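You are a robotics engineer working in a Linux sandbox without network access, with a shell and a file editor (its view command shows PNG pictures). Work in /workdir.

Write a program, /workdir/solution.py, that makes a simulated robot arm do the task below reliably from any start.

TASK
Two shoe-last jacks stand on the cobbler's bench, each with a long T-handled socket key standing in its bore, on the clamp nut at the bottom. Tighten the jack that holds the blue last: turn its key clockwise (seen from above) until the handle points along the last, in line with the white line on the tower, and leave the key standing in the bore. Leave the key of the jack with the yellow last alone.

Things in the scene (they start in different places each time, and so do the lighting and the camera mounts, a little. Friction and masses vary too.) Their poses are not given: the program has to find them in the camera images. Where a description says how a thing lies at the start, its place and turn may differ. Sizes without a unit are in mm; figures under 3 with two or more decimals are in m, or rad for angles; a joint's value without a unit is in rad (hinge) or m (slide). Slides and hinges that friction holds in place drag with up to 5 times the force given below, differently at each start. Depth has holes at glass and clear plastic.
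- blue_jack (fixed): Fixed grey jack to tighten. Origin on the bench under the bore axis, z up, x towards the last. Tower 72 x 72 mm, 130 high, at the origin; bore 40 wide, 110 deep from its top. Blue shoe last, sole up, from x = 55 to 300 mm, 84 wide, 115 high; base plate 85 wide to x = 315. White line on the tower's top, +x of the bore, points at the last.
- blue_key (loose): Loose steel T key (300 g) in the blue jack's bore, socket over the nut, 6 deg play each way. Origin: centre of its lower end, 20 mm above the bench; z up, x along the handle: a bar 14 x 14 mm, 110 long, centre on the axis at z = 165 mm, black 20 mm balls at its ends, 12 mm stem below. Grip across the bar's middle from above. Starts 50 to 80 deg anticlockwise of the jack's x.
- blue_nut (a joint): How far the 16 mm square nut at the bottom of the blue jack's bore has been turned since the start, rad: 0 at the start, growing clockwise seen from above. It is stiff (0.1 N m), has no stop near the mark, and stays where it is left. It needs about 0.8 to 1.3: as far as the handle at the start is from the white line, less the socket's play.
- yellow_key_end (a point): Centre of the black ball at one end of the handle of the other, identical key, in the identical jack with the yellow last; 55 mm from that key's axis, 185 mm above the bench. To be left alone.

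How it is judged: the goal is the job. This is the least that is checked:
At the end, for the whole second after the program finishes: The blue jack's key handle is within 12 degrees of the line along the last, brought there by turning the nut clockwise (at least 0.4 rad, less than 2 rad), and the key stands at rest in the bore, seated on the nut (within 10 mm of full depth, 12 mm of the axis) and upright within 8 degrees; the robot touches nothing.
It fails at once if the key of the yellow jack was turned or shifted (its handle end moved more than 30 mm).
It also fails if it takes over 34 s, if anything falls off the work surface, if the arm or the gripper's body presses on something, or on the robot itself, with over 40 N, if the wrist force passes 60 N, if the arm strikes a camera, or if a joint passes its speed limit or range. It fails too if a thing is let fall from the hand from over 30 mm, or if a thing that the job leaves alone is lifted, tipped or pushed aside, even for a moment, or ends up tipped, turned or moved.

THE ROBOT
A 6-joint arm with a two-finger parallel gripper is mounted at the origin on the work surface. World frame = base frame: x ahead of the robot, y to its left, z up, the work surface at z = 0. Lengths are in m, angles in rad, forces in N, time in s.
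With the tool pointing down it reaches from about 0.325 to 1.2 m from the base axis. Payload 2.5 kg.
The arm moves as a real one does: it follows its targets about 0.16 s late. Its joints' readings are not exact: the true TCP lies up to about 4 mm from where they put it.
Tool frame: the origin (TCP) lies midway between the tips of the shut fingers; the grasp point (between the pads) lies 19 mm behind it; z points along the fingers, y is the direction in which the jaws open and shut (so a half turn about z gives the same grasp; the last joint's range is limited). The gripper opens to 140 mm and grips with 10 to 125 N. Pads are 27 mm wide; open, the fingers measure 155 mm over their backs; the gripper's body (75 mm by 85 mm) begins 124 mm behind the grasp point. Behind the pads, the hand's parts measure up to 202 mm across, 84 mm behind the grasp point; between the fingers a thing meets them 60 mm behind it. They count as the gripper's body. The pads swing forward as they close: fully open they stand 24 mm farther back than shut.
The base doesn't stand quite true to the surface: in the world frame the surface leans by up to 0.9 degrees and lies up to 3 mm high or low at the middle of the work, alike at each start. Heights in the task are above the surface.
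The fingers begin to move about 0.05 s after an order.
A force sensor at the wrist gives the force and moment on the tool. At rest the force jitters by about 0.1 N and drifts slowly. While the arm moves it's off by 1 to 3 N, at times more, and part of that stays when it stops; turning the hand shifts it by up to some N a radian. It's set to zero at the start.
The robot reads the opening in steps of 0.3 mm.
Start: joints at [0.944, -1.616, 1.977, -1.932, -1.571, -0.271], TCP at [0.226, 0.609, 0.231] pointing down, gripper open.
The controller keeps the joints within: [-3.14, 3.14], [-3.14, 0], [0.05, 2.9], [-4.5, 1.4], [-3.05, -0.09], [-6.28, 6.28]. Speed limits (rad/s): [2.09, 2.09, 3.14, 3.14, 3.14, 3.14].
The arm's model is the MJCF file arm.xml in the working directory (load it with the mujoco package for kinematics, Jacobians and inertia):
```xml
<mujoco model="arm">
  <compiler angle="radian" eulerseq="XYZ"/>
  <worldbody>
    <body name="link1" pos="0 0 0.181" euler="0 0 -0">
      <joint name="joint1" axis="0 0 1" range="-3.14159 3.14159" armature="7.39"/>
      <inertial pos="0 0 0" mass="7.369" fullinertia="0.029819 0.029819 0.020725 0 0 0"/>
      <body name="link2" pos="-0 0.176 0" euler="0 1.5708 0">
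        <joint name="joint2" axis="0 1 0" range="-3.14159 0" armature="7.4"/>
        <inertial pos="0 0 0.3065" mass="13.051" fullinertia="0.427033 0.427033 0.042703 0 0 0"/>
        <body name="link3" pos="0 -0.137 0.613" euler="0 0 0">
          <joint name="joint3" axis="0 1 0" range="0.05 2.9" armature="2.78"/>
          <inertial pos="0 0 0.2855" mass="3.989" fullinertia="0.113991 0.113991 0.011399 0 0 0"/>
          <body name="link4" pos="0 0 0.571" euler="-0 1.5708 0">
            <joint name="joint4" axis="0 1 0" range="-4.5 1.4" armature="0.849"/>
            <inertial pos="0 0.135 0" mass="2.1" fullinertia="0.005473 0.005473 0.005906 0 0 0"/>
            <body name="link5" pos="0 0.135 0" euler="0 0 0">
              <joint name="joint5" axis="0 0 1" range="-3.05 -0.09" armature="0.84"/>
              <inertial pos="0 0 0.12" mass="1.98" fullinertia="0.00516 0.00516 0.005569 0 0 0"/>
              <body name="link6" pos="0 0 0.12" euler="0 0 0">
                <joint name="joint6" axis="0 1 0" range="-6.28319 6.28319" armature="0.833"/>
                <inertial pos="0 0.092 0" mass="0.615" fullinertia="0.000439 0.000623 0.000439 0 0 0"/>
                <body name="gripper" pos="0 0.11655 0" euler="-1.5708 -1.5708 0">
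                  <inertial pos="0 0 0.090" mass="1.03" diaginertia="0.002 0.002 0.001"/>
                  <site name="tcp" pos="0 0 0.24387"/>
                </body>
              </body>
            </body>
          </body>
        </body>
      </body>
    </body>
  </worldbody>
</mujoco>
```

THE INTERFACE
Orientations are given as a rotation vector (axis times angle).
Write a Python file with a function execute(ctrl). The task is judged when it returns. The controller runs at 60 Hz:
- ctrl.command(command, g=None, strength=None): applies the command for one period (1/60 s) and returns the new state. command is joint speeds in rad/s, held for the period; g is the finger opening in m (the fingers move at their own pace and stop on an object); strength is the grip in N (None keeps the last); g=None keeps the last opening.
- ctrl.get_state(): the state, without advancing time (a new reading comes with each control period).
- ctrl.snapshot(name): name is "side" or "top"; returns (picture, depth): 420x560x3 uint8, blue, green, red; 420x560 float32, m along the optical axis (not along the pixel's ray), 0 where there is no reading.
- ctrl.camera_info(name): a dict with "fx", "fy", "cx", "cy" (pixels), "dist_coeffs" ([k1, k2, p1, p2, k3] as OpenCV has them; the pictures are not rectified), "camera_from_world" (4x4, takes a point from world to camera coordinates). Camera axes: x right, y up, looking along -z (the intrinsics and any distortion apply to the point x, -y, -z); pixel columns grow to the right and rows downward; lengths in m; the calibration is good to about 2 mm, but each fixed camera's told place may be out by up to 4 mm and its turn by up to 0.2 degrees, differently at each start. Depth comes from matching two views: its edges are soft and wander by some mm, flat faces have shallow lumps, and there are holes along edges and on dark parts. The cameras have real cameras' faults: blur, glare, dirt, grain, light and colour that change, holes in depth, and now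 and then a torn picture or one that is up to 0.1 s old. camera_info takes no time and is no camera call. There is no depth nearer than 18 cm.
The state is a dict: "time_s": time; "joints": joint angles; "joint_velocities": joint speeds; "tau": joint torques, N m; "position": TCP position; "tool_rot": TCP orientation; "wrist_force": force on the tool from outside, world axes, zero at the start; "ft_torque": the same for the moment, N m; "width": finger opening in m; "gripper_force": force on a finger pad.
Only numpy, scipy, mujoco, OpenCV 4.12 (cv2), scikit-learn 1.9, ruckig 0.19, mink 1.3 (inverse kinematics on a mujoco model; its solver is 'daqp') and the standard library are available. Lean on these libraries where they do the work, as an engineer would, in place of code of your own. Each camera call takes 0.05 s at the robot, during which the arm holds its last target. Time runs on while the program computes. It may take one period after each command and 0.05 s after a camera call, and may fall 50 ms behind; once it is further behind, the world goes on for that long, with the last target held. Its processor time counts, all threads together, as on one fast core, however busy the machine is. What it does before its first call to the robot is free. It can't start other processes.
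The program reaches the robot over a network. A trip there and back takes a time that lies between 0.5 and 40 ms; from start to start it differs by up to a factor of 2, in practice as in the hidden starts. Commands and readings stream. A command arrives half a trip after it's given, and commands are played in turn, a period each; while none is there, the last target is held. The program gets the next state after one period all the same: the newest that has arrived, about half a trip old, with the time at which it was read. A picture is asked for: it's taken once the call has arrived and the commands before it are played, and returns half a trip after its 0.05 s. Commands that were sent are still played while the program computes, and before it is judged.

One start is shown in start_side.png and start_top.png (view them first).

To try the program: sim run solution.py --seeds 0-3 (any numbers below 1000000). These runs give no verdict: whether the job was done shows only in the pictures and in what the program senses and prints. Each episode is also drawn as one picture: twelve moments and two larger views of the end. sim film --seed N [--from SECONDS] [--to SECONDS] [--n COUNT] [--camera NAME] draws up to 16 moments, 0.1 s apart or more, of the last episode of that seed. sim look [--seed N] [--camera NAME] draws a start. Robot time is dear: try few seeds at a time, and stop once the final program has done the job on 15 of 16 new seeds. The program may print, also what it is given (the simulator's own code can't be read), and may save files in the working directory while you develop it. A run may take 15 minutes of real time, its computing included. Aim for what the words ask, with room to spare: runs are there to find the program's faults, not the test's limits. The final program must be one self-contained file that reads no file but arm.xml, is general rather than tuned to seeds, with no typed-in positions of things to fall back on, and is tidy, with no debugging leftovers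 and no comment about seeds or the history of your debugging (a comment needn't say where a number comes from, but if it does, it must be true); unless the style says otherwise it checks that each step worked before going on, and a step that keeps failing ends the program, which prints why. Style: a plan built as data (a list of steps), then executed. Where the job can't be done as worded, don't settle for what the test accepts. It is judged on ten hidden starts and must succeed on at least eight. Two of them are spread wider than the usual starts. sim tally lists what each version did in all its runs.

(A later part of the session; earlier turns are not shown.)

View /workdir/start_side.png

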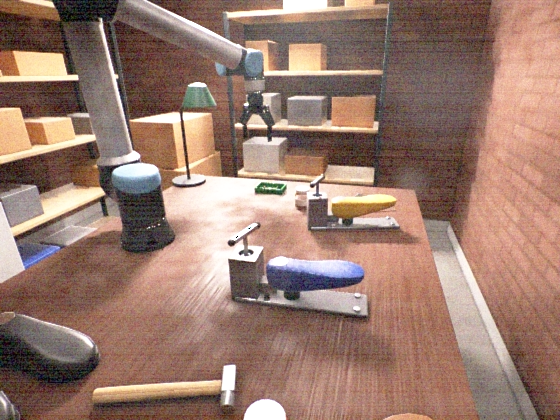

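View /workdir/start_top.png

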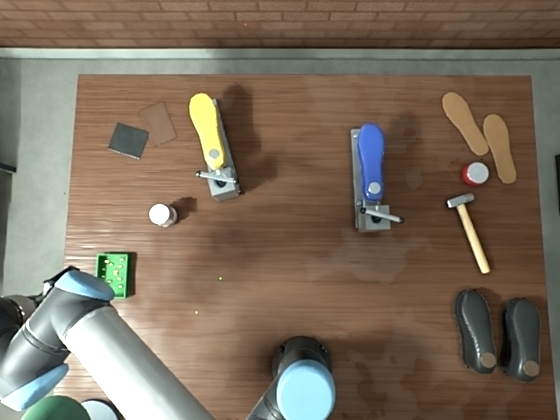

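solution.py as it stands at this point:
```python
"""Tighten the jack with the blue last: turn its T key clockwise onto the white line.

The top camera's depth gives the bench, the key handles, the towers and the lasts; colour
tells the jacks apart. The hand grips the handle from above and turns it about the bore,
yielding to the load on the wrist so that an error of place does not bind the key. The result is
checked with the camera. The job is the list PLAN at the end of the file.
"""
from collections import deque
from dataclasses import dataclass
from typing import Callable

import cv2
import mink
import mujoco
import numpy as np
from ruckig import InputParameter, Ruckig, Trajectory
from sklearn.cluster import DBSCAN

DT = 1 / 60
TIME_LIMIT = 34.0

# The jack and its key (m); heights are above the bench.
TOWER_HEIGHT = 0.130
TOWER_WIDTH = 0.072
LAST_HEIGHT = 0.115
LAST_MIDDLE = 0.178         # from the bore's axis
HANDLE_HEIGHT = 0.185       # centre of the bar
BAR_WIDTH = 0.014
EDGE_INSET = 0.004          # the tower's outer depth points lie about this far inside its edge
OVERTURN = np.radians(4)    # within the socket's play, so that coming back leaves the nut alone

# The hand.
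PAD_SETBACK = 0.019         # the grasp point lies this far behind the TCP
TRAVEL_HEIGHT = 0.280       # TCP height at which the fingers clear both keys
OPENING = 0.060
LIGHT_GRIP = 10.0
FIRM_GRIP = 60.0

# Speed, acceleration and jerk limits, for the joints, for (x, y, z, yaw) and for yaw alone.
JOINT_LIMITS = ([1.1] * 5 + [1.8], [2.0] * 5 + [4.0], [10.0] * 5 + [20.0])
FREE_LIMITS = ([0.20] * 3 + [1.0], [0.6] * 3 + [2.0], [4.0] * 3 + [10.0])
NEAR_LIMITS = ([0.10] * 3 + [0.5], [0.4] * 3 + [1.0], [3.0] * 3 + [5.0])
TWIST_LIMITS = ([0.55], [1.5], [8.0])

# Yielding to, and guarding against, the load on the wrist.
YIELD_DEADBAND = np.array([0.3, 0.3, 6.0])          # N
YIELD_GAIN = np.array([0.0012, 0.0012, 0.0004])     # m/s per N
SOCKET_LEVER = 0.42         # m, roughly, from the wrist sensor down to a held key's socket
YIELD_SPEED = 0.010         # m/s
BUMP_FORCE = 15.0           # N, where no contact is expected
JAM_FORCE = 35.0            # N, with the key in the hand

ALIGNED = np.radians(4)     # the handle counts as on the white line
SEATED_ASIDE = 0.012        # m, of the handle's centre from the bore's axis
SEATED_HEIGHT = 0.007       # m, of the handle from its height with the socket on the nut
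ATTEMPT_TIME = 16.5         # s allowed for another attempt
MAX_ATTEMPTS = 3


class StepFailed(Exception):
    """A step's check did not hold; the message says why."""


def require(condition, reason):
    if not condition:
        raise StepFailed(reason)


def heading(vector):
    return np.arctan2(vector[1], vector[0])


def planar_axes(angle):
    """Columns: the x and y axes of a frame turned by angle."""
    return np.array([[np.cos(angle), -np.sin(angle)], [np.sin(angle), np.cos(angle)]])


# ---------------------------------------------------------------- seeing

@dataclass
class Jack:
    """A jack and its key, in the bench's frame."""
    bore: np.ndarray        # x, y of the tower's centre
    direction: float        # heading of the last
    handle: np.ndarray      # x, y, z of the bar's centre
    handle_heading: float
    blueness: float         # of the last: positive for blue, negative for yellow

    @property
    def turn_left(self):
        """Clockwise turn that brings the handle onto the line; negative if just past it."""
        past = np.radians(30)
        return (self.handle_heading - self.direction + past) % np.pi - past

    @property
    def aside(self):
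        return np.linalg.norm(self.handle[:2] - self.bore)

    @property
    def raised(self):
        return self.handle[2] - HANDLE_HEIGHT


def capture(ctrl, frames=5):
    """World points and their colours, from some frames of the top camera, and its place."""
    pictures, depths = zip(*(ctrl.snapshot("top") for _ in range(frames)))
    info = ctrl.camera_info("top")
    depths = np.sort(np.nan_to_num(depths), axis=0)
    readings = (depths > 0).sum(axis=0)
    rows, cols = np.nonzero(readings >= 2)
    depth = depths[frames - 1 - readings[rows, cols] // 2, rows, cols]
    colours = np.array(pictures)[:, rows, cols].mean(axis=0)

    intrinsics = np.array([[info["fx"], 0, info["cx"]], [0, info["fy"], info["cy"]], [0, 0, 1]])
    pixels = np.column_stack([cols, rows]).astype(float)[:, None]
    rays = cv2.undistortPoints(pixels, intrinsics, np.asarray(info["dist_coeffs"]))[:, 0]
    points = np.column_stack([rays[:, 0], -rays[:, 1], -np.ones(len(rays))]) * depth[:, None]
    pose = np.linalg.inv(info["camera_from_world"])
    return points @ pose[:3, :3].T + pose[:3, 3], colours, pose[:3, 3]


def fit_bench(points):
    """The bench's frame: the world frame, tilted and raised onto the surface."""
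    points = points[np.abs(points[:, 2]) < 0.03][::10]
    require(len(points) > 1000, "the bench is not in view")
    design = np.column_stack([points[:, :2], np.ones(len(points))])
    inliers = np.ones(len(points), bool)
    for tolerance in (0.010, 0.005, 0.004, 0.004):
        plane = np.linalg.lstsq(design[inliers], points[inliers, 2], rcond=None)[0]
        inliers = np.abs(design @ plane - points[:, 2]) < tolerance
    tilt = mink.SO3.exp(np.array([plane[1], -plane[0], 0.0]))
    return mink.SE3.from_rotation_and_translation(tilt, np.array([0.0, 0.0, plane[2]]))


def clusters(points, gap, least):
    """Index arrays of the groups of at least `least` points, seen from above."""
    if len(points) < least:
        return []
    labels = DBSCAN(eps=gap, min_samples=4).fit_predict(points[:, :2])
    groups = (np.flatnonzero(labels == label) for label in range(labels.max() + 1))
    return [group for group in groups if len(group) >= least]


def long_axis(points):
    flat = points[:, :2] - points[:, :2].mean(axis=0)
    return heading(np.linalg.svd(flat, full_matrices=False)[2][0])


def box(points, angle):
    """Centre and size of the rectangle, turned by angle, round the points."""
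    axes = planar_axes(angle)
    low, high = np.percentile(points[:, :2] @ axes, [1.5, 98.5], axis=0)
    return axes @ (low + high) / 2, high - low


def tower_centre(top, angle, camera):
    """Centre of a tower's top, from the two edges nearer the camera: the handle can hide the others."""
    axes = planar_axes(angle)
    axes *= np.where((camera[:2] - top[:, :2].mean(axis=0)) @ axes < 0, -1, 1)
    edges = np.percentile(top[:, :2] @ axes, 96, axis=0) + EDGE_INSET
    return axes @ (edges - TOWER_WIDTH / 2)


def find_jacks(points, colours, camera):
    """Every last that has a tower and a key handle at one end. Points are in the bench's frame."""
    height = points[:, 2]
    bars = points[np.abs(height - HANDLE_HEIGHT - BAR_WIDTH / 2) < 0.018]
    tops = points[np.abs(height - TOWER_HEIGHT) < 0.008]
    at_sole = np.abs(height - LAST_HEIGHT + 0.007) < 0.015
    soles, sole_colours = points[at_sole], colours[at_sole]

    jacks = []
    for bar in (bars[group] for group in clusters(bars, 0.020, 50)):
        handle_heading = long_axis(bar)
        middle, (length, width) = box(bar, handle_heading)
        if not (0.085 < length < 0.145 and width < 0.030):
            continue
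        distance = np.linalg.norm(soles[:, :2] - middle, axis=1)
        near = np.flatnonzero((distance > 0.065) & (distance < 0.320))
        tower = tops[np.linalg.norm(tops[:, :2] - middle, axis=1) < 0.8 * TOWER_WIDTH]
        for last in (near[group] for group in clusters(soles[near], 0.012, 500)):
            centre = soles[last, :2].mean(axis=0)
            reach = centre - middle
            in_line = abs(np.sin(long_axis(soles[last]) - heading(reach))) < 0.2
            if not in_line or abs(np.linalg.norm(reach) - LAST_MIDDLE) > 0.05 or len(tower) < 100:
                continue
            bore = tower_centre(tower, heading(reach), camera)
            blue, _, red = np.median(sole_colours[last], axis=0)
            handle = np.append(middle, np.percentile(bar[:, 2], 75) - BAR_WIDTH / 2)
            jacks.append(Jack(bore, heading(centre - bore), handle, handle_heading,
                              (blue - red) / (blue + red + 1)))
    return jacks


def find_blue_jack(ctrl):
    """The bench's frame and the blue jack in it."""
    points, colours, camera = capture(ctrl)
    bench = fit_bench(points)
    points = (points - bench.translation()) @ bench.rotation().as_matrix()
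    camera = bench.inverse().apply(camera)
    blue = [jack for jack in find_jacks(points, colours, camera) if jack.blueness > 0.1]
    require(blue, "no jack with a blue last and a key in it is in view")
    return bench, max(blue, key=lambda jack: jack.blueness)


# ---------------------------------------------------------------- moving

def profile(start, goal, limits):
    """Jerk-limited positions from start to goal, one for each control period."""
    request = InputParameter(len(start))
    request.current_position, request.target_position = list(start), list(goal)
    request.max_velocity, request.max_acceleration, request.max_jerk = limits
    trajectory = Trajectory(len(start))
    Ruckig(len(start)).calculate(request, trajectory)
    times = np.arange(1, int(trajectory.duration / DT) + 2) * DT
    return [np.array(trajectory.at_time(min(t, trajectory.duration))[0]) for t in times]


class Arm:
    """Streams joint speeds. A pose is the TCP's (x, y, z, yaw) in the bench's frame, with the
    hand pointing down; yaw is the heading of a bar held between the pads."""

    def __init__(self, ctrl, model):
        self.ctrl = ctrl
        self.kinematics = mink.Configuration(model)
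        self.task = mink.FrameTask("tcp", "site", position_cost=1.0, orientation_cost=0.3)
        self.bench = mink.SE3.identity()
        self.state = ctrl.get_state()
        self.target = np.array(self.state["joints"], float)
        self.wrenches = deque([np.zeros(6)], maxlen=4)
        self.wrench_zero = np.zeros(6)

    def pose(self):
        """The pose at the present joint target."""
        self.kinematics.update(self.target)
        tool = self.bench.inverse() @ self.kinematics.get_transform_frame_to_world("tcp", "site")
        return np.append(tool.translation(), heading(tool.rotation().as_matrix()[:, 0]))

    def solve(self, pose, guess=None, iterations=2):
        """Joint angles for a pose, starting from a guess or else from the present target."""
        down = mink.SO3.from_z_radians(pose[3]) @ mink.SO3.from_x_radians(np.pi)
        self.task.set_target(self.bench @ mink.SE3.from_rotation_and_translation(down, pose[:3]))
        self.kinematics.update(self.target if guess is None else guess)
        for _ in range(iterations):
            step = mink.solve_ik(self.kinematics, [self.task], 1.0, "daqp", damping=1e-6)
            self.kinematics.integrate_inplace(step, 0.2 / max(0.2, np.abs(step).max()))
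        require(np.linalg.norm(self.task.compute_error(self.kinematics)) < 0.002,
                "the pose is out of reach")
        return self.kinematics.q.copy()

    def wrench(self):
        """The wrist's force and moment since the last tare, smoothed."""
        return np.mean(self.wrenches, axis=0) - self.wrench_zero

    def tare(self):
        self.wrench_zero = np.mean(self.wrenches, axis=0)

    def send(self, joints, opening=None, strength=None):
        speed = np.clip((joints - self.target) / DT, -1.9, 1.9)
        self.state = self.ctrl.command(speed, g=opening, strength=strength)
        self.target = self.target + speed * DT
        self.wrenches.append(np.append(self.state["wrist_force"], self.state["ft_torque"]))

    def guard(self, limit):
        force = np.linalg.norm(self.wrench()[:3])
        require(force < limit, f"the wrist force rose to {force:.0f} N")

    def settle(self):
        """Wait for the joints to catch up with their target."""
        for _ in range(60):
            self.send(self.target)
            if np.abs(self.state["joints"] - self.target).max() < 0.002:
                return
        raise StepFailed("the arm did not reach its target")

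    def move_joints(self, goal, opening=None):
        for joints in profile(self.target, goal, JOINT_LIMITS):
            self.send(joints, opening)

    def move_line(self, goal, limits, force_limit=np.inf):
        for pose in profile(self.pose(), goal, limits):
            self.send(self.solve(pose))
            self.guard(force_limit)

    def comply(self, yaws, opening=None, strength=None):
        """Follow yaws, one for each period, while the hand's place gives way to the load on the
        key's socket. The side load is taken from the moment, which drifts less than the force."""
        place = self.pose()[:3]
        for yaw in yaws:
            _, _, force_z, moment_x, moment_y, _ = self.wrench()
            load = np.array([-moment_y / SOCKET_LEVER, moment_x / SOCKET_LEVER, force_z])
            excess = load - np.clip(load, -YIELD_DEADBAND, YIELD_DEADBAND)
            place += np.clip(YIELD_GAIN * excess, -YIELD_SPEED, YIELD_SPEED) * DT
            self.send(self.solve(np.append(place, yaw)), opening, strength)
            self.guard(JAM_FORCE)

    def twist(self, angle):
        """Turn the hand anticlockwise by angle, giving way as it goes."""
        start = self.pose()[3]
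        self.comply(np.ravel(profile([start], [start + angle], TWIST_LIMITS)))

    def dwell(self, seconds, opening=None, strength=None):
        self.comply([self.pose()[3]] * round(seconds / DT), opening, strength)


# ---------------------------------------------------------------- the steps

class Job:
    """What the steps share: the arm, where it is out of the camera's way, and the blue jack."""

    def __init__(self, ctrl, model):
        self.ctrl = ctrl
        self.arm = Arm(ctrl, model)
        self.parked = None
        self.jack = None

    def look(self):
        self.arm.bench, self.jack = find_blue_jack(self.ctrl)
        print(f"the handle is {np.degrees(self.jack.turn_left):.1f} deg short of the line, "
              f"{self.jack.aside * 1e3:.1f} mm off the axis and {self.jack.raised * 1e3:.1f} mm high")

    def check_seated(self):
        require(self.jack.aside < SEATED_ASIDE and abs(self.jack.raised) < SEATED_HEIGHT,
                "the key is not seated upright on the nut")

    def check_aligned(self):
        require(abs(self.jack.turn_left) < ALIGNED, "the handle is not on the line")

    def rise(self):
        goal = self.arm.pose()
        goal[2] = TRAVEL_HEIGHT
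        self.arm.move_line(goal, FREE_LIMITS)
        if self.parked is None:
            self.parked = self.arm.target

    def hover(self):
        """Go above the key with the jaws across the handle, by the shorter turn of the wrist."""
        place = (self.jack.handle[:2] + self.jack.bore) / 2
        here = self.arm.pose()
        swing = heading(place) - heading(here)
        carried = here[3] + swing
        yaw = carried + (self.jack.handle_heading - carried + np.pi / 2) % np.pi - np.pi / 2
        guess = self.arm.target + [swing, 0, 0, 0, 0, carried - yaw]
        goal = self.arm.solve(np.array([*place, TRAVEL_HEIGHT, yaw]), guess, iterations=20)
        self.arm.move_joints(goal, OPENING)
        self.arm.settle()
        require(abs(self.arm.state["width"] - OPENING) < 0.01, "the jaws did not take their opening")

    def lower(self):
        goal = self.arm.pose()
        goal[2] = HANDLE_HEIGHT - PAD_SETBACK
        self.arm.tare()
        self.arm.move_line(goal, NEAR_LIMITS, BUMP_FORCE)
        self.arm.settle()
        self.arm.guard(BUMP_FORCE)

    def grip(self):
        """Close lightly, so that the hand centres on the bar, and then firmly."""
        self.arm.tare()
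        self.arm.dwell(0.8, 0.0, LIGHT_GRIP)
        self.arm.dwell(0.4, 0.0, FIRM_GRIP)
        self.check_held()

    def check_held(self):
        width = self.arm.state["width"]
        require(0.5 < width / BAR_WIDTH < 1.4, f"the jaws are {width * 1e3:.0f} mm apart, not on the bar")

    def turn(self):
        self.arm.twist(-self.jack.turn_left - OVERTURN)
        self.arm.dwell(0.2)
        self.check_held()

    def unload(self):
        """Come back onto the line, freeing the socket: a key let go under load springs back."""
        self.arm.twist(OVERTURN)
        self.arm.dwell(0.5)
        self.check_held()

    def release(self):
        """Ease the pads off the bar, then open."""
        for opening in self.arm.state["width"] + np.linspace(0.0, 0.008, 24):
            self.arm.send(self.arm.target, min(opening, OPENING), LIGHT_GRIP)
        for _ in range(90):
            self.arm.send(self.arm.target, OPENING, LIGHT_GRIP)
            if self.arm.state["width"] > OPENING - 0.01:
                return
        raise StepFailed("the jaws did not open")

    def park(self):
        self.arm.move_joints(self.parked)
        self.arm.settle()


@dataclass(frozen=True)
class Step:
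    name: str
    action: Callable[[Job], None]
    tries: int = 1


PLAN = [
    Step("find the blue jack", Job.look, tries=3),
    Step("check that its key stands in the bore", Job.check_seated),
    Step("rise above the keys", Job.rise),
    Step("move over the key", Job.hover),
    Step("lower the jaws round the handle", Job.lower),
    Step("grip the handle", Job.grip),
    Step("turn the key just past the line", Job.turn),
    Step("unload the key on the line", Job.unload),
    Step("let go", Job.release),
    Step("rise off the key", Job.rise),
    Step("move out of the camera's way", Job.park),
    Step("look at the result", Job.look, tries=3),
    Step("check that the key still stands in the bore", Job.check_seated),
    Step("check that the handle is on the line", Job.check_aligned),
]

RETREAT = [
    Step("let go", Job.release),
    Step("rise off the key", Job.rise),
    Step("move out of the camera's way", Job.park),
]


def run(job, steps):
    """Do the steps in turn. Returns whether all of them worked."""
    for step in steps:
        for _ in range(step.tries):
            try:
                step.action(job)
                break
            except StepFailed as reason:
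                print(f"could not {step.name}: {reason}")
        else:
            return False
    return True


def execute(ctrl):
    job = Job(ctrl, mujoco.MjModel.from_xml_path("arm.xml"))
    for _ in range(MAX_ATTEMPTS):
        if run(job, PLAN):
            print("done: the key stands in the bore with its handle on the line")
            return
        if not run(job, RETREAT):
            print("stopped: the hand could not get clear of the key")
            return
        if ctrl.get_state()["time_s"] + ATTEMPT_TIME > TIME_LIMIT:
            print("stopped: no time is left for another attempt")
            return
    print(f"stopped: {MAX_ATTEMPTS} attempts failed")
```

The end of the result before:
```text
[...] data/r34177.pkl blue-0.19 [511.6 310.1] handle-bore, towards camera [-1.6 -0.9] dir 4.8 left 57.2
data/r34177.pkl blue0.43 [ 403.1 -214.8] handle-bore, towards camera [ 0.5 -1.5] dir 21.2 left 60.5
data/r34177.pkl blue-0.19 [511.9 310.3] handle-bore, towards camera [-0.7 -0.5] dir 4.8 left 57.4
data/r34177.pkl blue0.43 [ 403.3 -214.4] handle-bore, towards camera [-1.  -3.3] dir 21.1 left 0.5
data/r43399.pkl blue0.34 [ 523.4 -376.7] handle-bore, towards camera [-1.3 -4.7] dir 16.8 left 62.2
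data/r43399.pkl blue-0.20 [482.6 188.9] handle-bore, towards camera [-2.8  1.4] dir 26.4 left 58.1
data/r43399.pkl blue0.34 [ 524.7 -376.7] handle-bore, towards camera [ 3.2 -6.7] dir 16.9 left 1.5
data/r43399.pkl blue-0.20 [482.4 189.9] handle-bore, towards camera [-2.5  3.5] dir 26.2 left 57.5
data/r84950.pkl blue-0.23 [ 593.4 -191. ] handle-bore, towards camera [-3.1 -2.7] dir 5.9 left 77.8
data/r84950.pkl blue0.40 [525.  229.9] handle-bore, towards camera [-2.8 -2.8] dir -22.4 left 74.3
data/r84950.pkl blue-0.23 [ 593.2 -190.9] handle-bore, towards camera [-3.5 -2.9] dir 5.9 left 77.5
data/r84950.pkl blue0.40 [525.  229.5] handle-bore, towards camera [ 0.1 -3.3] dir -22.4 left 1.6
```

```bash
cd /workdir; sed -i 's/^EDGE_INSET = 0.004 /EDGE_INSET = 0.003 /' solution.py; python3 - <<'E'
s=open('solution.py').read()
o="OVERTURN = np.radians(4)    # within the socket's play, so that coming back leaves the nut alone\n"
s=s.replace(o,"").replace("FIRM_GRIP = 60.0\n","FIRM_GRIP = 60.0\n"+o)
open('solution.py','w').write(s)
E
cat solution.py; sim run solution.py --seeds 200-203
```

```text
"""Tighten the jack with the blue last: turn its T key clockwise onto the white line.

The top camera's depth gives the bench, the key handles, the towers and the lasts; colour
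tells the jacks apart. The hand grips the handle from above and turns it about the bore,
yielding to the load on the wrist so that an error of place does not bind the key. The result is
checked with the camera. The job is the list PLAN at the end of the file.
"""
from collections import deque
from dataclasses import dataclass
from typing import Callable

import cv2
import mink
import mujoco
import numpy as np
from ruckig import InputParameter, Ruckig, Trajectory
from sklearn.cluster import DBSCAN

DT = 1 / 60
TIME_LIMIT = 34.0

# The jack and its key (m); heights are above the bench.
TOWER_HEIGHT = 0.130
TOWER_WIDTH = 0.072
LAST_HEIGHT = 0.115
LAST_MIDDLE = 0.178         # from the bore's axis
HANDLE_HEIGHT = 0.185       # centre of the bar
BAR_WIDTH = 0.014
EDGE_INSET = 0.003          # the tower's outer depth points lie about this far inside its edge

# The hand.
PAD_SETBACK = 0.019         # the grasp point lies this far behind the TCP
TRAVEL_HEIGHT = 0.280       # TCP height at which the fingers clear both keys
OPENING = 0.060
LIGHT_GRIP = 10.0
FIRM_GRIP = 60.0
OVERTURN = np.radians(4)    # within the socket's play, so that coming back leaves the nut alone

# Speed, acceleration and jerk limits, for the joints, for (x, y, z, yaw) and for yaw alone.
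JOINT_LIMITS = ([1.1] * 5 + [1.8], [2.0] * 5 + [4.0], [10.0] * 5 + [20.0])
FREE_LIMITS = ([0.20] * 3 + [1.0], [0.6] * 3 + [2.0], [4.0] * 3 + [10.0])
NEAR_LIMITS = ([0.10] * 3 + [0.5], [0.4] * 3 + [1.0], [3.0] * 3 + [5.0])
TWIST_LIMITS = ([0.55], [1.5], [8.0])

# Yielding to, and guarding against, the load on the wrist.
YIELD_DEADBAND = np.array([0.3, 0.3, 6.0])          # N
YIELD_GAIN = np.array([0.0012, 0.0012, 0.0004])     # m/s per N
SOCKET_LEVER = 0.42         # m, roughly, from the wrist sensor down to a held key's socket
YIELD_SPEED = 0.010         # m/s
BUMP_FORCE = 15.0           # N, where no contact is expected
JAM_FORCE = 35.0            # N, with the key in the hand

ALIGNED = np.radians(4)     # the handle counts as on the white line
SEATED_ASIDE = 0.012        # m, of the handle's centre from the bore's axis
SEATED_HEIGHT = 0.007       # m, of the handle from its height with the socket on the nut
ATTEMPT_TIME = 16.5         # s allowed for another attempt
MAX_ATTEMPTS = 3


class StepFailed(Exception):
    """A step's check did not hold; the message says why."""


def require(condition, reason):
    if not condition:
        raise StepFailed(reason)


def heading(vector):
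    return np.arctan2(vector[1], vector[0])


def planar_axes(angle):
    """Columns: the x and y axes of a frame turned by angle."""
    return np.array([[np.cos(angle), -np.sin(angle)], [np.sin(angle), np.cos(angle)]])


# ---------------------------------------------------------------- seeing

@dataclass
class Jack:
    """A jack and its key, in the bench's frame."""
    bore: np.ndarray        # x, y of the tower's centre
    direction: float        # heading of the last
    handle: np.ndarray      # x, y, z of the bar's centre
    handle_heading: float
    blueness: float         # of the last: positive for blue, negative for yellow

    @property
    def turn_left(self):
        """Clockwise turn that brings the handle onto the line; negative if just past it."""
        past = np.radians(30)
        return (self.handle_heading - self.direction + past) % np.pi - past

    @property
    def aside(self):
        return np.linalg.norm(self.handle[:2] - self.bore)

    @property
    def raised(self):
        return self.handle[2] - HANDLE_HEIGHT


def capture(ctrl, frames=5):
    """World points and their colours, from some frames of the top camera, and its place."""
    pictures, depths = zip(*(ctrl.snapshot("top") for _ in range(frames)))
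    info = ctrl.camera_info("top")
    depths = np.sort(np.nan_to_num(depths), axis=0)
    readings = (depths > 0).sum(axis=0)
    rows, cols = np.nonzero(readings >= 2)
    depth = depths[frames - 1 - readings[rows, cols] // 2, rows, cols]
    colours = np.array(pictures)[:, rows, cols].mean(axis=0)

    intrinsics = np.array([[info["fx"], 0, info["cx"]], [0, info["fy"], info["cy"]], [0, 0, 1]])
    pixels = np.column_stack([cols, rows]).astype(float)[:, None]
    rays = cv2.undistortPoints(pixels, intrinsics, np.asarray(info["dist_coeffs"]))[:, 0]
    points = np.column_stack([rays[:, 0], -rays[:, 1], -np.ones(len(rays))]) * depth[:, None]
    pose = np.linalg.inv(info["camera_from_world"])
    return points @ pose[:3, :3].T + pose[:3, 3], colours, pose[:3, 3]


def fit_bench(points):
    """The bench's frame: the world frame, tilted and raised onto the surface."""
    points = points[np.abs(points[:, 2]) < 0.03][::10]
    require(len(points) > 1000, "the bench is not in view")
    design = np.column_stack([points[:, :2], np.ones(len(points))])
    inliers = np.ones(len(points), bool)
    for tolerance in (0.010, 0.005, 0.004, 0.004):
        plane = np.linalg.lstsq(design[inliers], points[inliers, 2], rcond=None)[0]
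        inliers = np.abs(design @ plane - points[:, 2]) < tolerance
    tilt = mink.SO3.exp(np.array([plane[1], -plane[0], 0.0]))
    return mink.SE3.from_rotation_and_translation(tilt, np.array([0.0, 0.0, plane[2]]))


def clusters(points, gap, least):
    """Index arrays of the groups of at least `least` points, seen from above."""
    if len(points) < least:
        return []
    labels = DBSCAN(eps=gap, min_samples=4).fit_predict(points[:, :2])
    groups = (np.flatnonzero(labels == label) for label in range(labels.max() + 1))
    return [group for group in groups if len(group) >= least]


def long_axis(points):
    flat = points[:, :2] - points[:, :2].mean(axis=0)
    return heading(np.linalg.svd(flat, full_matrices=False)[2][0])


def box(points, angle):
    """Centre and size of the rectangle, turned by angle, round the points."""
    axes = planar_axes(angle)
    low, high = np.percentile(points[:, :2] @ axes, [1.5, 98.5], axis=0)
    return axes @ (low + high) / 2, high - low


def tower_centre(top, angle, camera):
    """Centre of a tower's top, from the two edges nearer the camera: the handle can hide the others."""
    axes = planar_axes(angle)
    axes *= np.where((camera[:2] - top[:, :2].mean(axis=0)) @ axes < 0, -1, 1)
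    edges = np.percentile(top[:, :2] @ axes, 96, axis=0) + EDGE_INSET
    return axes @ (edges - TOWER_WIDTH / 2)


def find_jacks(points, colours, camera):
    """Every last that has a tower and a key handle at one end. Points are in the bench's frame."""
    height = points[:, 2]
    bars = points[np.abs(height - HANDLE_HEIGHT - BAR_WIDTH / 2) < 0.018]
    tops = points[np.abs(height - TOWER_HEIGHT) < 0.008]
    at_sole = np.abs(height - LAST_HEIGHT + 0.007) < 0.015
    soles, sole_colours = points[at_sole], colours[at_sole]

    jacks = []
    for bar in (bars[group] for group in clusters(bars, 0.020, 50)):
        handle_heading = long_axis(bar)
        middle, (length, width) = box(bar, handle_heading)
        if not (0.085 < length < 0.145 and width < 0.030):
            continue
        distance = np.linalg.norm(soles[:, :2] - middle, axis=1)
        near = np.flatnonzero((distance > 0.065) & (distance < 0.320))
        tower = tops[np.linalg.norm(tops[:, :2] - middle, axis=1) < 0.8 * TOWER_WIDTH]
        for last in (near[group] for group in clusters(soles[near], 0.012, 500)):
            centre = soles[last, :2].mean(axis=0)
            reach = centre - middle
            in_line = abs(np.sin(long_axis(soles[last]) - heading(reach))) < 0.2
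            if not in_line or abs(np.linalg.norm(reach) - LAST_MIDDLE) > 0.05 or len(tower) < 100:
                continue
            bore = tower_centre(tower, heading(reach), camera)
            blue, _, red = np.median(sole_colours[last], axis=0)
            handle = np.append(middle, np.percentile(bar[:, 2], 75) - BAR_WIDTH / 2)
            jacks.append(Jack(bore, heading(centre - bore), handle, handle_heading,
                              (blue - red) / (blue + red + 1)))
    return jacks


def find_blue_jack(ctrl):
    """The bench's frame and the blue jack in it."""
    points, colours, camera = capture(ctrl)
    bench = fit_bench(points)
    points = (points - bench.translation()) @ bench.rotation().as_matrix()
    camera = bench.inverse().apply(camera)
    blue = [jack for jack in find_jacks(points, colours, camera) if jack.blueness > 0.1]
    require(blue, "no jack with a blue last and a key in it is in view")
    return bench, max(blue, key=lambda jack: jack.blueness)


# ---------------------------------------------------------------- moving

def profile(start, goal, limits):
    """Jerk-limited positions from start to goal, one for each control period."""
    request = InputParameter(len(start))
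    request.current_position, request.target_position = list(start), list(goal)
    request.max_velocity, request.max_acceleration, request.max_jerk = limits
    trajectory = Trajectory(len(start))
    Ruckig(len(start)).calculate(request, trajectory)
    times = np.arange(1, int(trajectory.duration / DT) + 2) * DT
    return [np.array(trajectory.at_time(min(t, trajectory.duration))[0]) for t in times]


class Arm:
    """Streams joint speeds. A pose is the TCP's (x, y, z, yaw) in the bench's frame, with the
    hand pointing down; yaw is the heading of a bar held between the pads."""

    def __init__(self, ctrl, model):
        self.ctrl = ctrl
        self.kinematics = mink.Configuration(model)
        self.task = mink.FrameTask("tcp", "site", position_cost=1.0, orientation_cost=0.3)
        self.bench = mink.SE3.identity()
        self.state = ctrl.get_state()
        self.target = np.array(self.state["joints"], float)
        self.wrenches = deque([np.zeros(6)], maxlen=4)
        self.wrench_zero = np.zeros(6)

    def pose(self):
        """The pose at the present joint target."""
        self.kinematics.update(self.target)
        tool = self.bench.inverse() @ self.kinematics.get_transform_frame_to_world("tcp", "site")
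        return np.append(tool.translation(), heading(tool.rotation().as_matrix()[:, 0]))

    def solve(self, pose, guess=None, iterations=2):
        """Joint angles for a pose, starting from a guess or else from the present target."""
        down = mink.SO3.from_z_radians(pose[3]) @ mink.SO3.from_x_radians(np.pi)
        self.task.set_target(self.bench @ mink.SE3.from_rotation_and_translation(down, pose[:3]))
        self.kinematics.update(self.target if guess is None else guess)
        for _ in range(iterations):
            step = mink.solve_ik(self.kinematics, [self.task], 1.0, "daqp", damping=1e-6)
            self.kinematics.integrate_inplace(step, 0.2 / max(0.2, np.abs(step).max()))
        require(np.linalg.norm(self.task.compute_error(self.kinematics)) < 0.002,
                "the pose is out of reach")
        return self.kinematics.q.copy()

    def wrench(self):
        """The wrist's force and moment since the last tare, smoothed."""
        return np.mean(self.wrenches, axis=0) - self.wrench_zero

    def tare(self):
        self.wrench_zero = np.mean(self.wrenches, axis=0)

    def send(self, joints, opening=None, strength=None):
        speed = np.clip((joints - self.target) / DT, -1.9, 1.9)
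        self.state = self.ctrl.command(speed, g=opening, strength=strength)
        self.target = self.target + speed * DT
        self.wrenches.append(np.append(self.state["wrist_force"], self.state["ft_torque"]))

    def guard(self, limit):
        force = np.linalg.norm(self.wrench()[:3])
        require(force < limit, f"the wrist force rose to {force:.0f} N")

    def settle(self):
        """Wait for the joints to catch up with their target."""
        for _ in range(60):
            self.send(self.target)
            if np.abs(self.state["joints"] - self.target).max() < 0.002:
                return
        raise StepFailed("the arm did not reach its target")

    def move_joints(self, goal, opening=None):
        for joints in profile(self.target, goal, JOINT_LIMITS):
            self.send(joints, opening)

    def move_line(self, goal, limits, force_limit=np.inf):
        for pose in profile(self.pose(), goal, limits):
            self.send(self.solve(pose))
            self.guard(force_limit)

    def comply(self, yaws, opening=None, strength=None):
        """Follow yaws, one for each period, while the hand's place gives way to the load on the
        key's socket. The side load is taken from the moment, which drifts less than the force."""
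        place = self.pose()[:3]
        for yaw in yaws:
            _, _, force_z, moment_x, moment_y, _ = self.wrench()
            load = np.array([-moment_y / SOCKET_LEVER, moment_x / SOCKET_LEVER, force_z])
            excess = load - np.clip(load, -YIELD_DEADBAND, YIELD_DEADBAND)
            place += np.clip(YIELD_GAIN * excess, -YIELD_SPEED, YIELD_SPEED) * DT
            self.send(self.solve(np.append(place, yaw)), opening, strength)
            self.guard(JAM_FORCE)

    def twist(self, angle):
        """Turn the hand anticlockwise by angle, giving way as it goes."""
        start = self.pose()[3]
        self.comply(np.ravel(profile([start], [start + angle], TWIST_LIMITS)))

    def dwell(self, seconds, opening=None, strength=None):
        self.comply([self.pose()[3]] * round(seconds / DT), opening, strength)


# ---------------------------------------------------------------- the steps

class Job:
    """What the steps share: the arm, where it is out of the camera's way, and the blue jack."""

    def __init__(self, ctrl, model):
        self.ctrl = ctrl
        self.arm = Arm(ctrl, model)
        self.parked = None
        self.jack = None

    def look(self):
        self.arm.bench, self.jack = find_blue_jack(self.ctrl)
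        print(f"the handle is {np.degrees(self.jack.turn_left):.1f} deg short of the line, "
              f"{self.jack.aside * 1e3:.1f} mm off the axis and {self.jack.raised * 1e3:.1f} mm high")

    def check_seated(self):
        require(self.jack.aside < SEATED_ASIDE and abs(self.jack.raised) < SEATED_HEIGHT,
                "the key is not seated upright on the nut")

    def check_aligned(self):
        require(abs(self.jack.turn_left) < ALIGNED, "the handle is not on the line")

    def rise(self):
        goal = self.arm.pose()
        goal[2] = TRAVEL_HEIGHT
        self.arm.move_line(goal, FREE_LIMITS)
        if self.parked is None:
            self.parked = self.arm.target

    def hover(self):
        """Go above the key with the jaws across the handle, by the shorter turn of the wrist."""
        place = (self.jack.handle[:2] + self.jack.bore) / 2
        here = self.arm.pose()
        swing = heading(place) - heading(here)
        carried = here[3] + swing
        yaw = carried + (self.jack.handle_heading - carried + np.pi / 2) % np.pi - np.pi / 2
        guess = self.arm.target + [swing, 0, 0, 0, 0, carried - yaw]
        goal = self.arm.solve(np.array([*place, TRAVEL_HEIGHT, yaw]), guess, iterations=20)
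        self.arm.move_joints(goal, OPENING)
        self.arm.settle()
        require(abs(self.arm.state["width"] - OPENING) < 0.01, "the jaws did not take their opening")

    def lower(self):
        goal = self.arm.pose()
        goal[2] = HANDLE_HEIGHT - PAD_SETBACK
        self.arm.tare()
        self.arm.move_line(goal, NEAR_LIMITS, BUMP_FORCE)
        self.arm.settle()
        self.arm.guard(BUMP_FORCE)

    def grip(self):
        """Close lightly, so that the hand centres on the bar, and then firmly."""
        self.arm.tare()
        self.arm.dwell(0.8, 0.0, LIGHT_GRIP)
        self.arm.dwell(0.4, 0.0, FIRM_GRIP)
        self.check_held()

    def check_held(self):
        width = self.arm.state["width"]
        require(0.5 < width / BAR_WIDTH < 1.4, f"the jaws are {width * 1e3:.0f} mm apart, not on the bar")

    def turn(self):
        self.arm.twist(-self.jack.turn_left - OVERTURN)
        self.arm.dwell(0.2)
        self.check_held()

    def unload(self):
        """Come back onto the line, freeing the socket: a key let go under load springs back."""
        self.arm.twist(OVERTURN)
        self.arm.dwell(0.5)
        self.check_held()

    def release(self):
        """Ease the pads off the bar, then open."""
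        for opening in self.arm.state["width"] + np.linspace(0.0, 0.008, 24):
            self.arm.send(self.arm.target, min(opening, OPENING), LIGHT_GRIP)
        for _ in range(90):
            self.arm.send(self.arm.target, OPENING, LIGHT_GRIP)
            if self.arm.state["width"] > OPENING - 0.01:
                return
        raise StepFailed("the jaws did not open")

    def park(self):
        self.arm.move_joints(self.parked)
        self.arm.settle()


@dataclass(frozen=True)
class Step:
    name: str
    action: Callable[[Job], None]
    tries: int = 1


PLAN = [
    Step("find the blue jack", Job.look, tries=3),
    Step("check that its key stands in the bore", Job.check_seated),
    Step("rise above the keys", Job.rise),
    Step("move over the key", Job.hover),
    Step("lower the jaws round the handle", Job.lower),
    Step("grip the handle", Job.grip),
    Step("turn the key just past the line", Job.turn),
    Step("unload the key on the line", Job.unload),
    Step("let go", Job.release),
    Step("rise off the key", Job.rise),
    Step("move out of the camera's way", Job.park),
    Step("look at the result", Job.look, tries=3),
    Step("check that the key still stands in the bore", Job.check_seated),
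    Step("check that the handle is on the line", Job.check_aligned),
]

RETREAT = [
    Step("let go", Job.release),
    Step("rise off the key", Job.rise),
    Step("move out of the camera's way", Job.park),
]


def run(job, steps):
    """Do the steps in turn. Returns whether all of them worked."""
    for step in steps:
        for _ in range(step.tries):
            try:
                step.action(job)
                break
            except StepFailed as reason:
                print(f"could not {step.name}: {reason}")
        else:
            return False
    return True


def execute(ctrl):
    job = Job(ctrl, mujoco.MjModel.from_xml_path("arm.xml"))
    for _ in range(MAX_ATTEMPTS):
        if run(job, PLAN):
            print("done: the key stands in the bore with its handle on the line")
            return
        if not run(job, RETREAT):
            print("stopped: the hand could not get clear of the key")
            return
        if ctrl.get_state()["time_s"] + ATTEMPT_TIME > TIME_LIMIT:
            print("stopped: no time is left for another attempt")
            return
    print(f"stopped: {MAX_ATTEMPTS} attempts failed")
seed 200: ran (14.22 s, 0.24 s of it while the program computed)
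  peaks (forces smoothed over 0.04 s; joint_speed as a share of its limit): {'wrist_N': 7.56, 'joint_speed': 0.48}
  printed:
    the handle is 50.0 deg short of the line, 2.9 mm off the axis and -1.7 mm high
    the handle is 0.5 deg short of the line, 3.6 mm off the axis and -1.6 mm high
    done: the key stands in the bore with its handle on the line
seed 201: ran (14.61 s, 0.24 s of it while the program computed)
  peaks (forces smoothed over 0.04 s; joint_speed as a share of its limit): {'wrist_N': 4.64, 'joint_speed': 0.5}
  printed:
    the handle is 58.4 deg short of the line, 1.9 mm off the axis and 0.1 mm high
    the handle is -0.7 deg short of the line, 2.4 mm off the axis and 0.3 mm high
    done: the key stands in the bore with its handle on the line
seed 202: ran (15.15 s, 0.23 s of it while the program computed)
  peaks (forces smoothed over 0.04 s; joint_speed as a share of its limit): {'wrist_N': 5.27, 'joint_speed': 0.52}
  printed:
    the handle is 65.0 deg short of the line, 4.3 mm off the axis and 0.3 mm high
    the handle is -1.3 deg short of the line, 2.2 mm off the axis and 0.1 mm high
    done: the key stands in the bore with its handle on the line
seed 203: ran (15.19 s, 0.23 s of it while the program computed)
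  peaks (forces smoothed over 0.04 s; joint_speed as a share of its limit): {'wrist_N': 4.69, 'joint_speed': 0.5}
  printed:
    the handle is 74.6 deg short of the line, 2.8 mm off the axis and -0.7 mm high
    the handle is 0.5 deg short of the line, 3.8 mm off the axis and -0.4 mm high
    done: the key stands in the bore with its handle on the line
seed 200 drawn, picture: /workdir/pics/film_19_200.png
seed 201 drawn, picture: /workdir/pics/film_19_201.png
seed 202 drawn, picture: /workdir/pics/film_19_202.png
seed 203 drawn, picture: /workdir/pics/film_19_203.png
4 run
```

```bash
cd /workdir; sim run solution.py --seeds 204-209 | grep -v drawn
```

```text
seed 204: ran (14.24 s, 0.23 s of it while the program computed)
  peaks (forces smoothed over 0.04 s; joint_speed as a share of its limit): {'wrist_N': 6.16, 'joint_speed': 0.45}
  printed:
    the handle is 55.2 deg short of the line, 3.5 mm off the axis and -0.2 mm high
    the handle is -0.8 deg short of the line, 4.3 mm off the axis and -0.7 mm high
    done: the key stands in the bore with its handle on the line
seed 205: ran (14.68 s, 0.21 s of it while the program computed)
  peaks (forces smoothed over 0.04 s; joint_speed as a share of its limit): {'wrist_N': 5.3, 'joint_speed': 0.47}
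  printed:
    the handle is 64.5 deg short of the line, 1.1 mm off the axis and 0.4 mm high
    the handle is 0.5 deg short of the line, 3.9 mm off the axis and 0.2 mm high
    done: the key stands in the bore with its handle on the line
seed 206: ran (15.43 s, 0.2 s of it while the program computed)
  peaks (forces smoothed over 0.04 s; joint_speed as a share of its limit): {'wrist_N': 4.48, 'joint_speed': 0.52}
  printed:
    the handle is 77.0 deg short of the line, 1.6 mm off the axis and -0.7 mm high
    the handle is 1.2 deg short of the line, 0.7 mm off the axis and -0.6 mm high
    done: the key stands in the bore with its handle on the line
seed 207: ran (15.3 s, 0.21 s of it while the program computed)
  peaks (forces smoothed over 0.04 s; joint_speed as a share of its limit): {'wrist_N': 5.64, 'joint_speed': 0.52}
  printed:
    the handle is 69.0 deg short of the line, 2.5 mm off the axis and -0.9 mm high
    the handle is 1.5 deg short of the line, 3.1 mm off the axis and -1.3 mm high
    done: the key stands in the bore with its handle on the line
seed 208: ran (14.16 s, 0.2 s of it while the program computed)
  peaks (forces smoothed over 0.04 s; joint_speed as a share of its limit): {'wrist_N': 5.4, 'joint_speed': 0.45}
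  printed:
    the handle is 51.3 deg short of the line, 1.4 mm off the axis and -0.8 mm high
    the handle is -0.2 deg short of the line, 3.0 mm off the axis and -0.0 mm high
    done: the key stands in the bore with its handle on the line
seed 209: ran (15.47 s, 0.21 s of it while the program computed)
  peaks (forces smoothed over 0.04 s; joint_speed as a share of its limit): {'wrist_N': 6.74, 'joint_speed': 0.53}
  printed:
    the handle is 51.3 deg short of the line, 2.5 mm off the axis and -0.3 mm high
    the handle is 1.1 deg short of the line, 3.0 mm off the axis and -0.0 mm high
    done: the key stands in the bore with its handle on the line
6 run
```

```bash
cd /workdir; sim run solution.py --seeds 210-215 | grep -v drawn; python3 - <<'E'
import cv2,glob,numpy as np
T=[];U=[]
for s in range(200,216):
    im=cv2.imread(glob.glob(f'pics/film_*_{s}.png')[0]);t=im[675+60:675+320,100:550].copy();cv2.putText(t,str(s),(4,18),0,.6,(0,255,255),2);T.append(t)
    U.append(np.hstack([cv2.resize(im[70:190,90:240],(300,240)),cv2.resize(im[675+140:675+380,780:1080],(300,240))]))
cv2.imwrite('a.png',np.vstack([np.hstack(T[i:i+4]) for i in range(0,16,4)]))
cv2.imwrite('b.png',np.vstack([np.hstack(U[i:i+4]) for i in range(0,16,4)]))
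E
sim tally
```

View /workdir/a.png

View /workdir/b.png

```text
seed 210: ran (17.01 s, 0.21 s of it while the program computed)
  peaks (forces smoothed over 0.04 s; joint_speed as a share of its limit): {'wrist_N': 5.82, 'joint_speed': 0.53}
  printed:
    the handle is 78.6 deg short of the line, 2.7 mm off the axis and 0.0 mm high
    the handle is 0.4 deg short of the line, 5.7 mm off the axis and -0.5 mm high
    done: the key stands in the bore with its handle on the line
seed 211: ran (15.12 s, 0.23 s of it while the program computed)
  peaks (forces smoothed over 0.04 s; joint_speed as a share of its limit): {'wrist_N': 5.3, 'joint_speed': 0.52}
  printed:
    the handle is 65.7 deg short of the line, 1.5 mm off the axis and -1.5 mm high
    the handle is 0.9 deg short of the line, 2.5 mm off the axis and -1.6 mm high
    done: the key stands in the bore with its handle on the line
seed 212: ran (17.07 s, 0.22 s of it while the program computed)
  peaks (forces smoothed over 0.04 s; joint_speed as a share of its limit): {'wrist_N': 5.19, 'joint_speed': 0.53}
  printed:
    the handle is 67.6 deg short of the line, 4.7 mm off the axis and -0.7 mm high
    the handle is 0.3 deg short of the line, 5.4 mm off the axis and -0.6 mm high
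    done: the key stands in the bore with its handle on the line
seed 213: ran (16.38 s, 0.2 s of it while the program computed)
  peaks (forces smoothed over 0.04 s; joint_speed as a share of its limit): {'wrist_N': 4.65, 'joint_speed': 0.53}
  printed:
    the handle is 59.4 deg short of the line, 2.9 mm off the axis and 0.0 mm high
    the handle is 0.3 deg short of the line, 3.3 mm off the axis and -0.1 mm high
    done: the key stands in the bore with its handle on the line
seed 214: ran (15.28 s, 0.21 s of it while the program computed)
  peaks (forces smoothed over 0.04 s; joint_speed as a share of its limit): {'wrist_N': 5.37, 'joint_speed': 0.51}
  printed:
    the handle is 78.5 deg short of the line, 1.9 mm off the axis and -0.9 mm high
    the handle is -1.3 deg short of the line, 1.7 mm off the axis and -0.9 mm high
    done: the key stands in the bore with its handle on the line
seed 215: ran (14.86 s, 0.21 s of it while the program computed)
  peaks (forces smoothed over 0.04 s; joint_speed as a share of its limit): {'wrist_N': 4.85, 'joint_speed': 0.52}
  printed:
    the handle is 58.0 deg short of the line, 3.0 mm off the axis and -0.0 mm high
    the handle is 0.5 deg short of the line, 3.1 mm off the axis and -1.0 mm high
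    done: the key stands in the bore with its handle on the line
6 run
version 1, probe.py: 6 runs, on seeds 0-5; peak wrist force 0 N, highest fall 0 mm, largest shift of a thing to be left alone 0 mm
version 2, dev.py: 2 runs, on seeds 0-1; peak wrist force 8 N, highest fall 0 mm, largest shift of a thing to be left alone 0 mm
version 3, dev.py: 2 runs, on seeds 0-1; peak wrist force 7 N, highest fall 0 mm, largest shift of a thing to be left alone 0 mm
version 4, solution.py: 4 runs, on seeds 100-103; peak wrist force 7 N, highest fall 0 mm, largest shift of a thing to be left alone 0 mm
version 5, dev.py: 1 runs, on seeds 103; peak wrist force 6 N, highest fall 0 mm, largest shift of a thing to be left alone 0 mm
version 6, solution.py as it stands: 16 runs, on seeds 200-215; peak wrist force 8 N, highest fall 0 mm, largest shift of a thing to be left alone 0 mm
```

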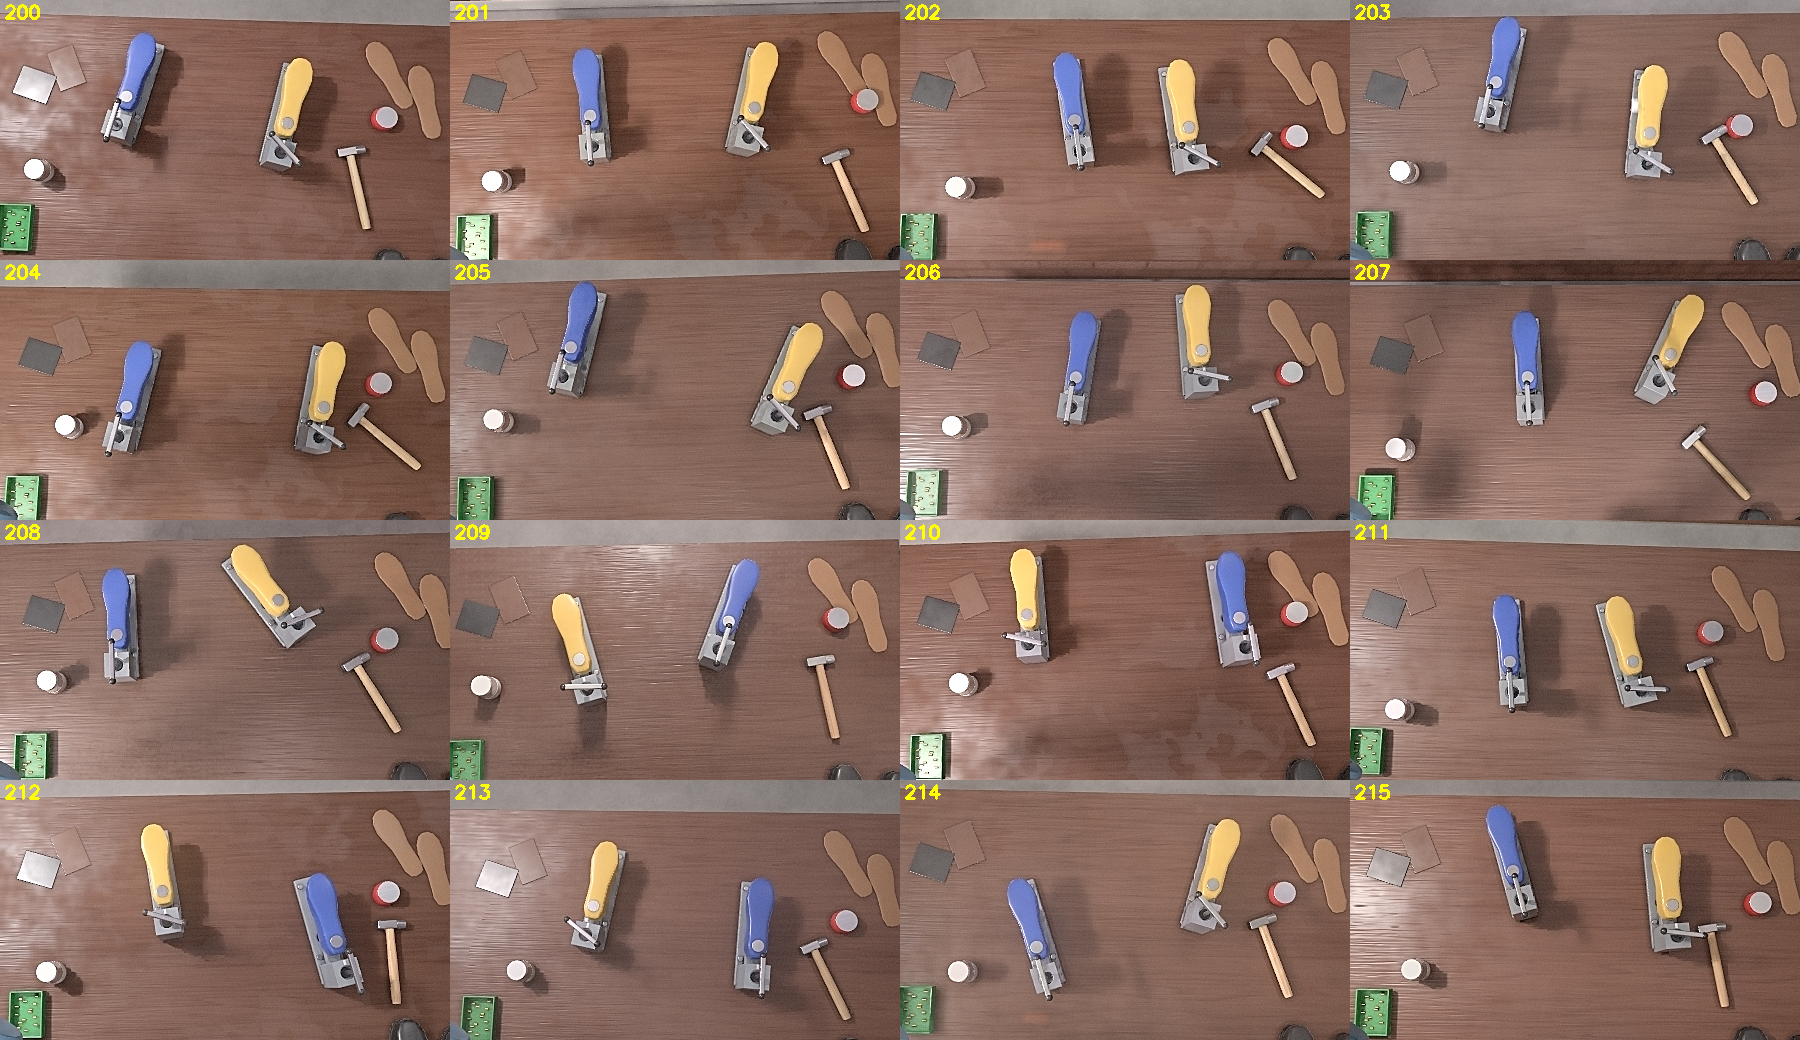

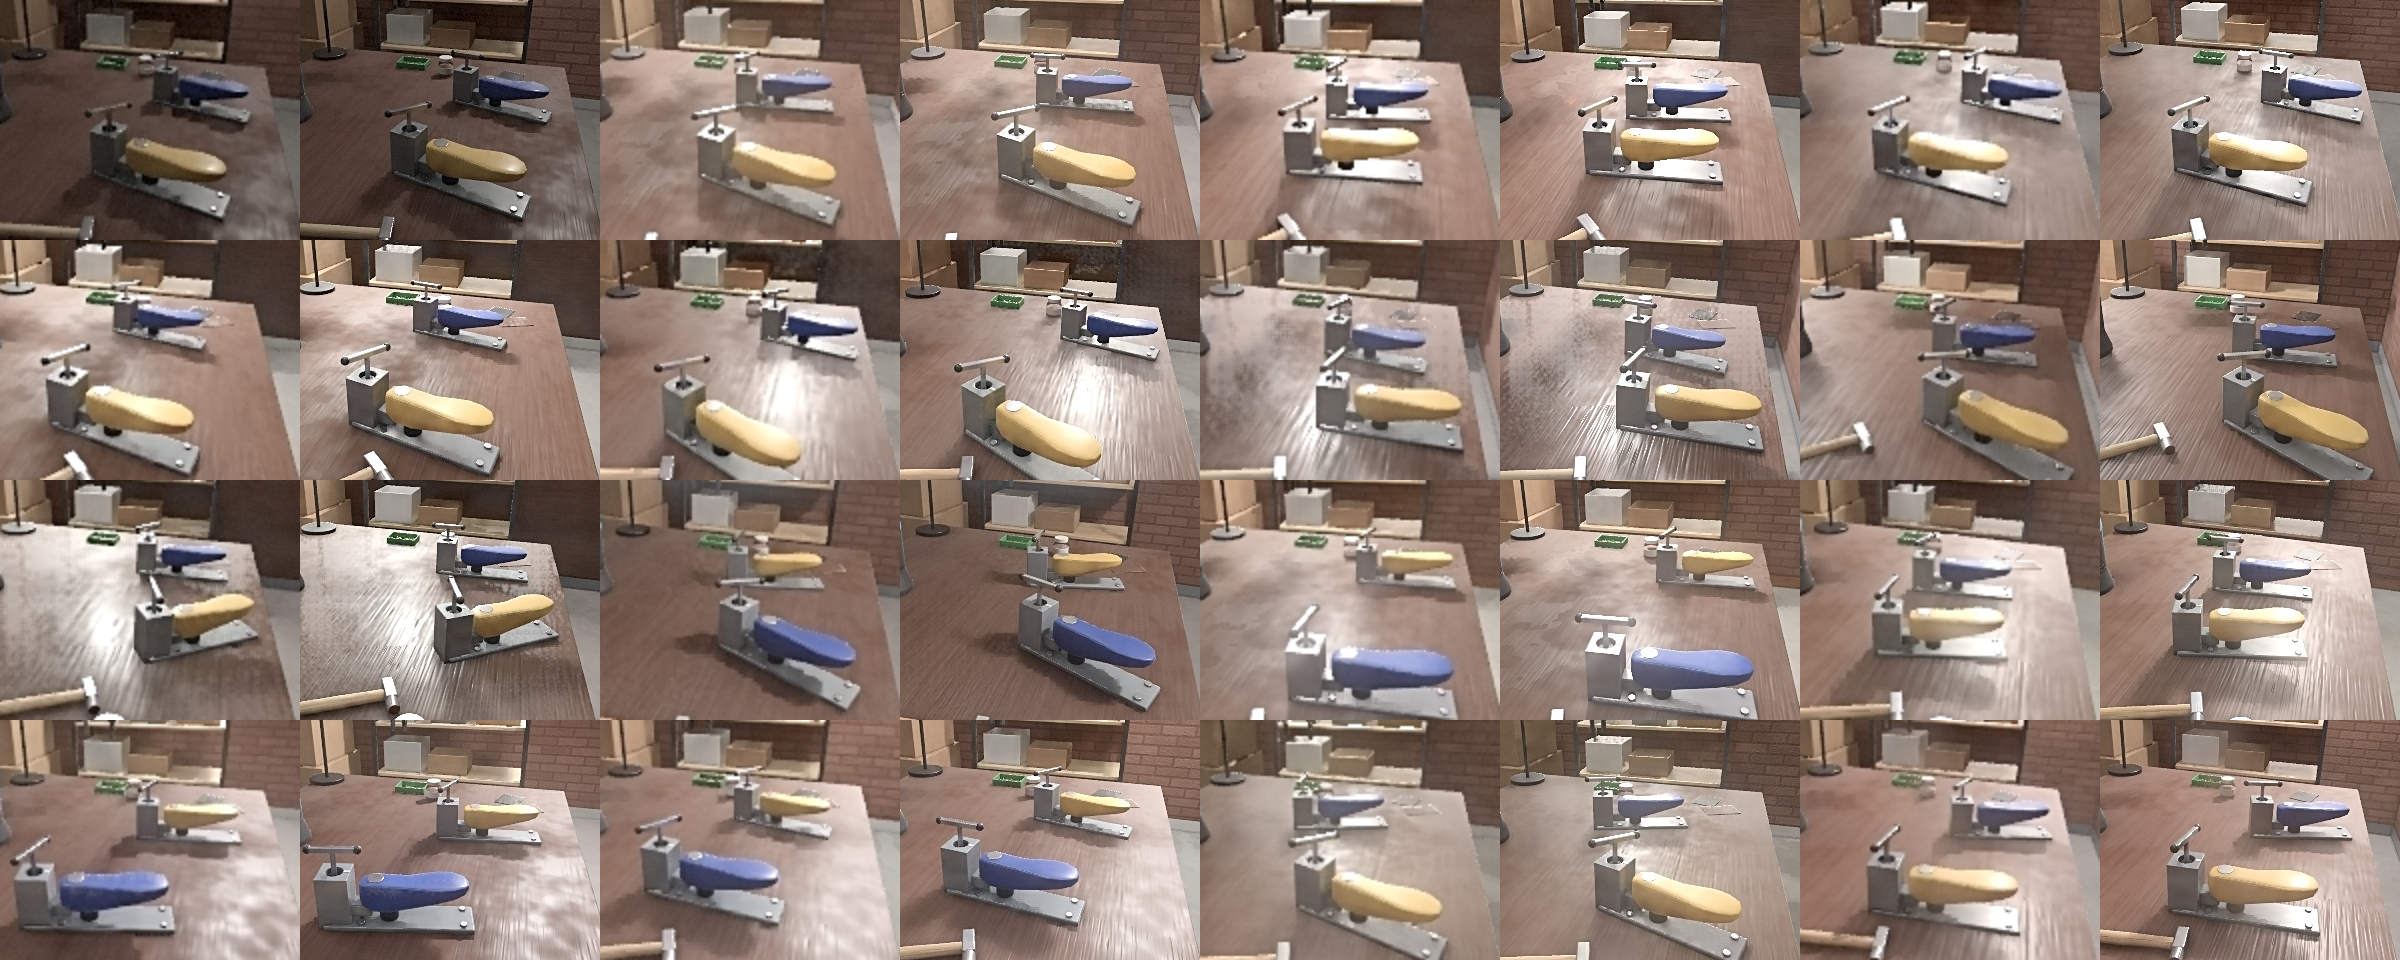

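```bash
cd /workdir; rm -rf data __pycache__ probe.py dev.py wrap_tail.py v?.py off*.py lg.py a.png b.png; ls
```

```text
arm.xml
pics
solution.py
start_side.png
start_top.png
```

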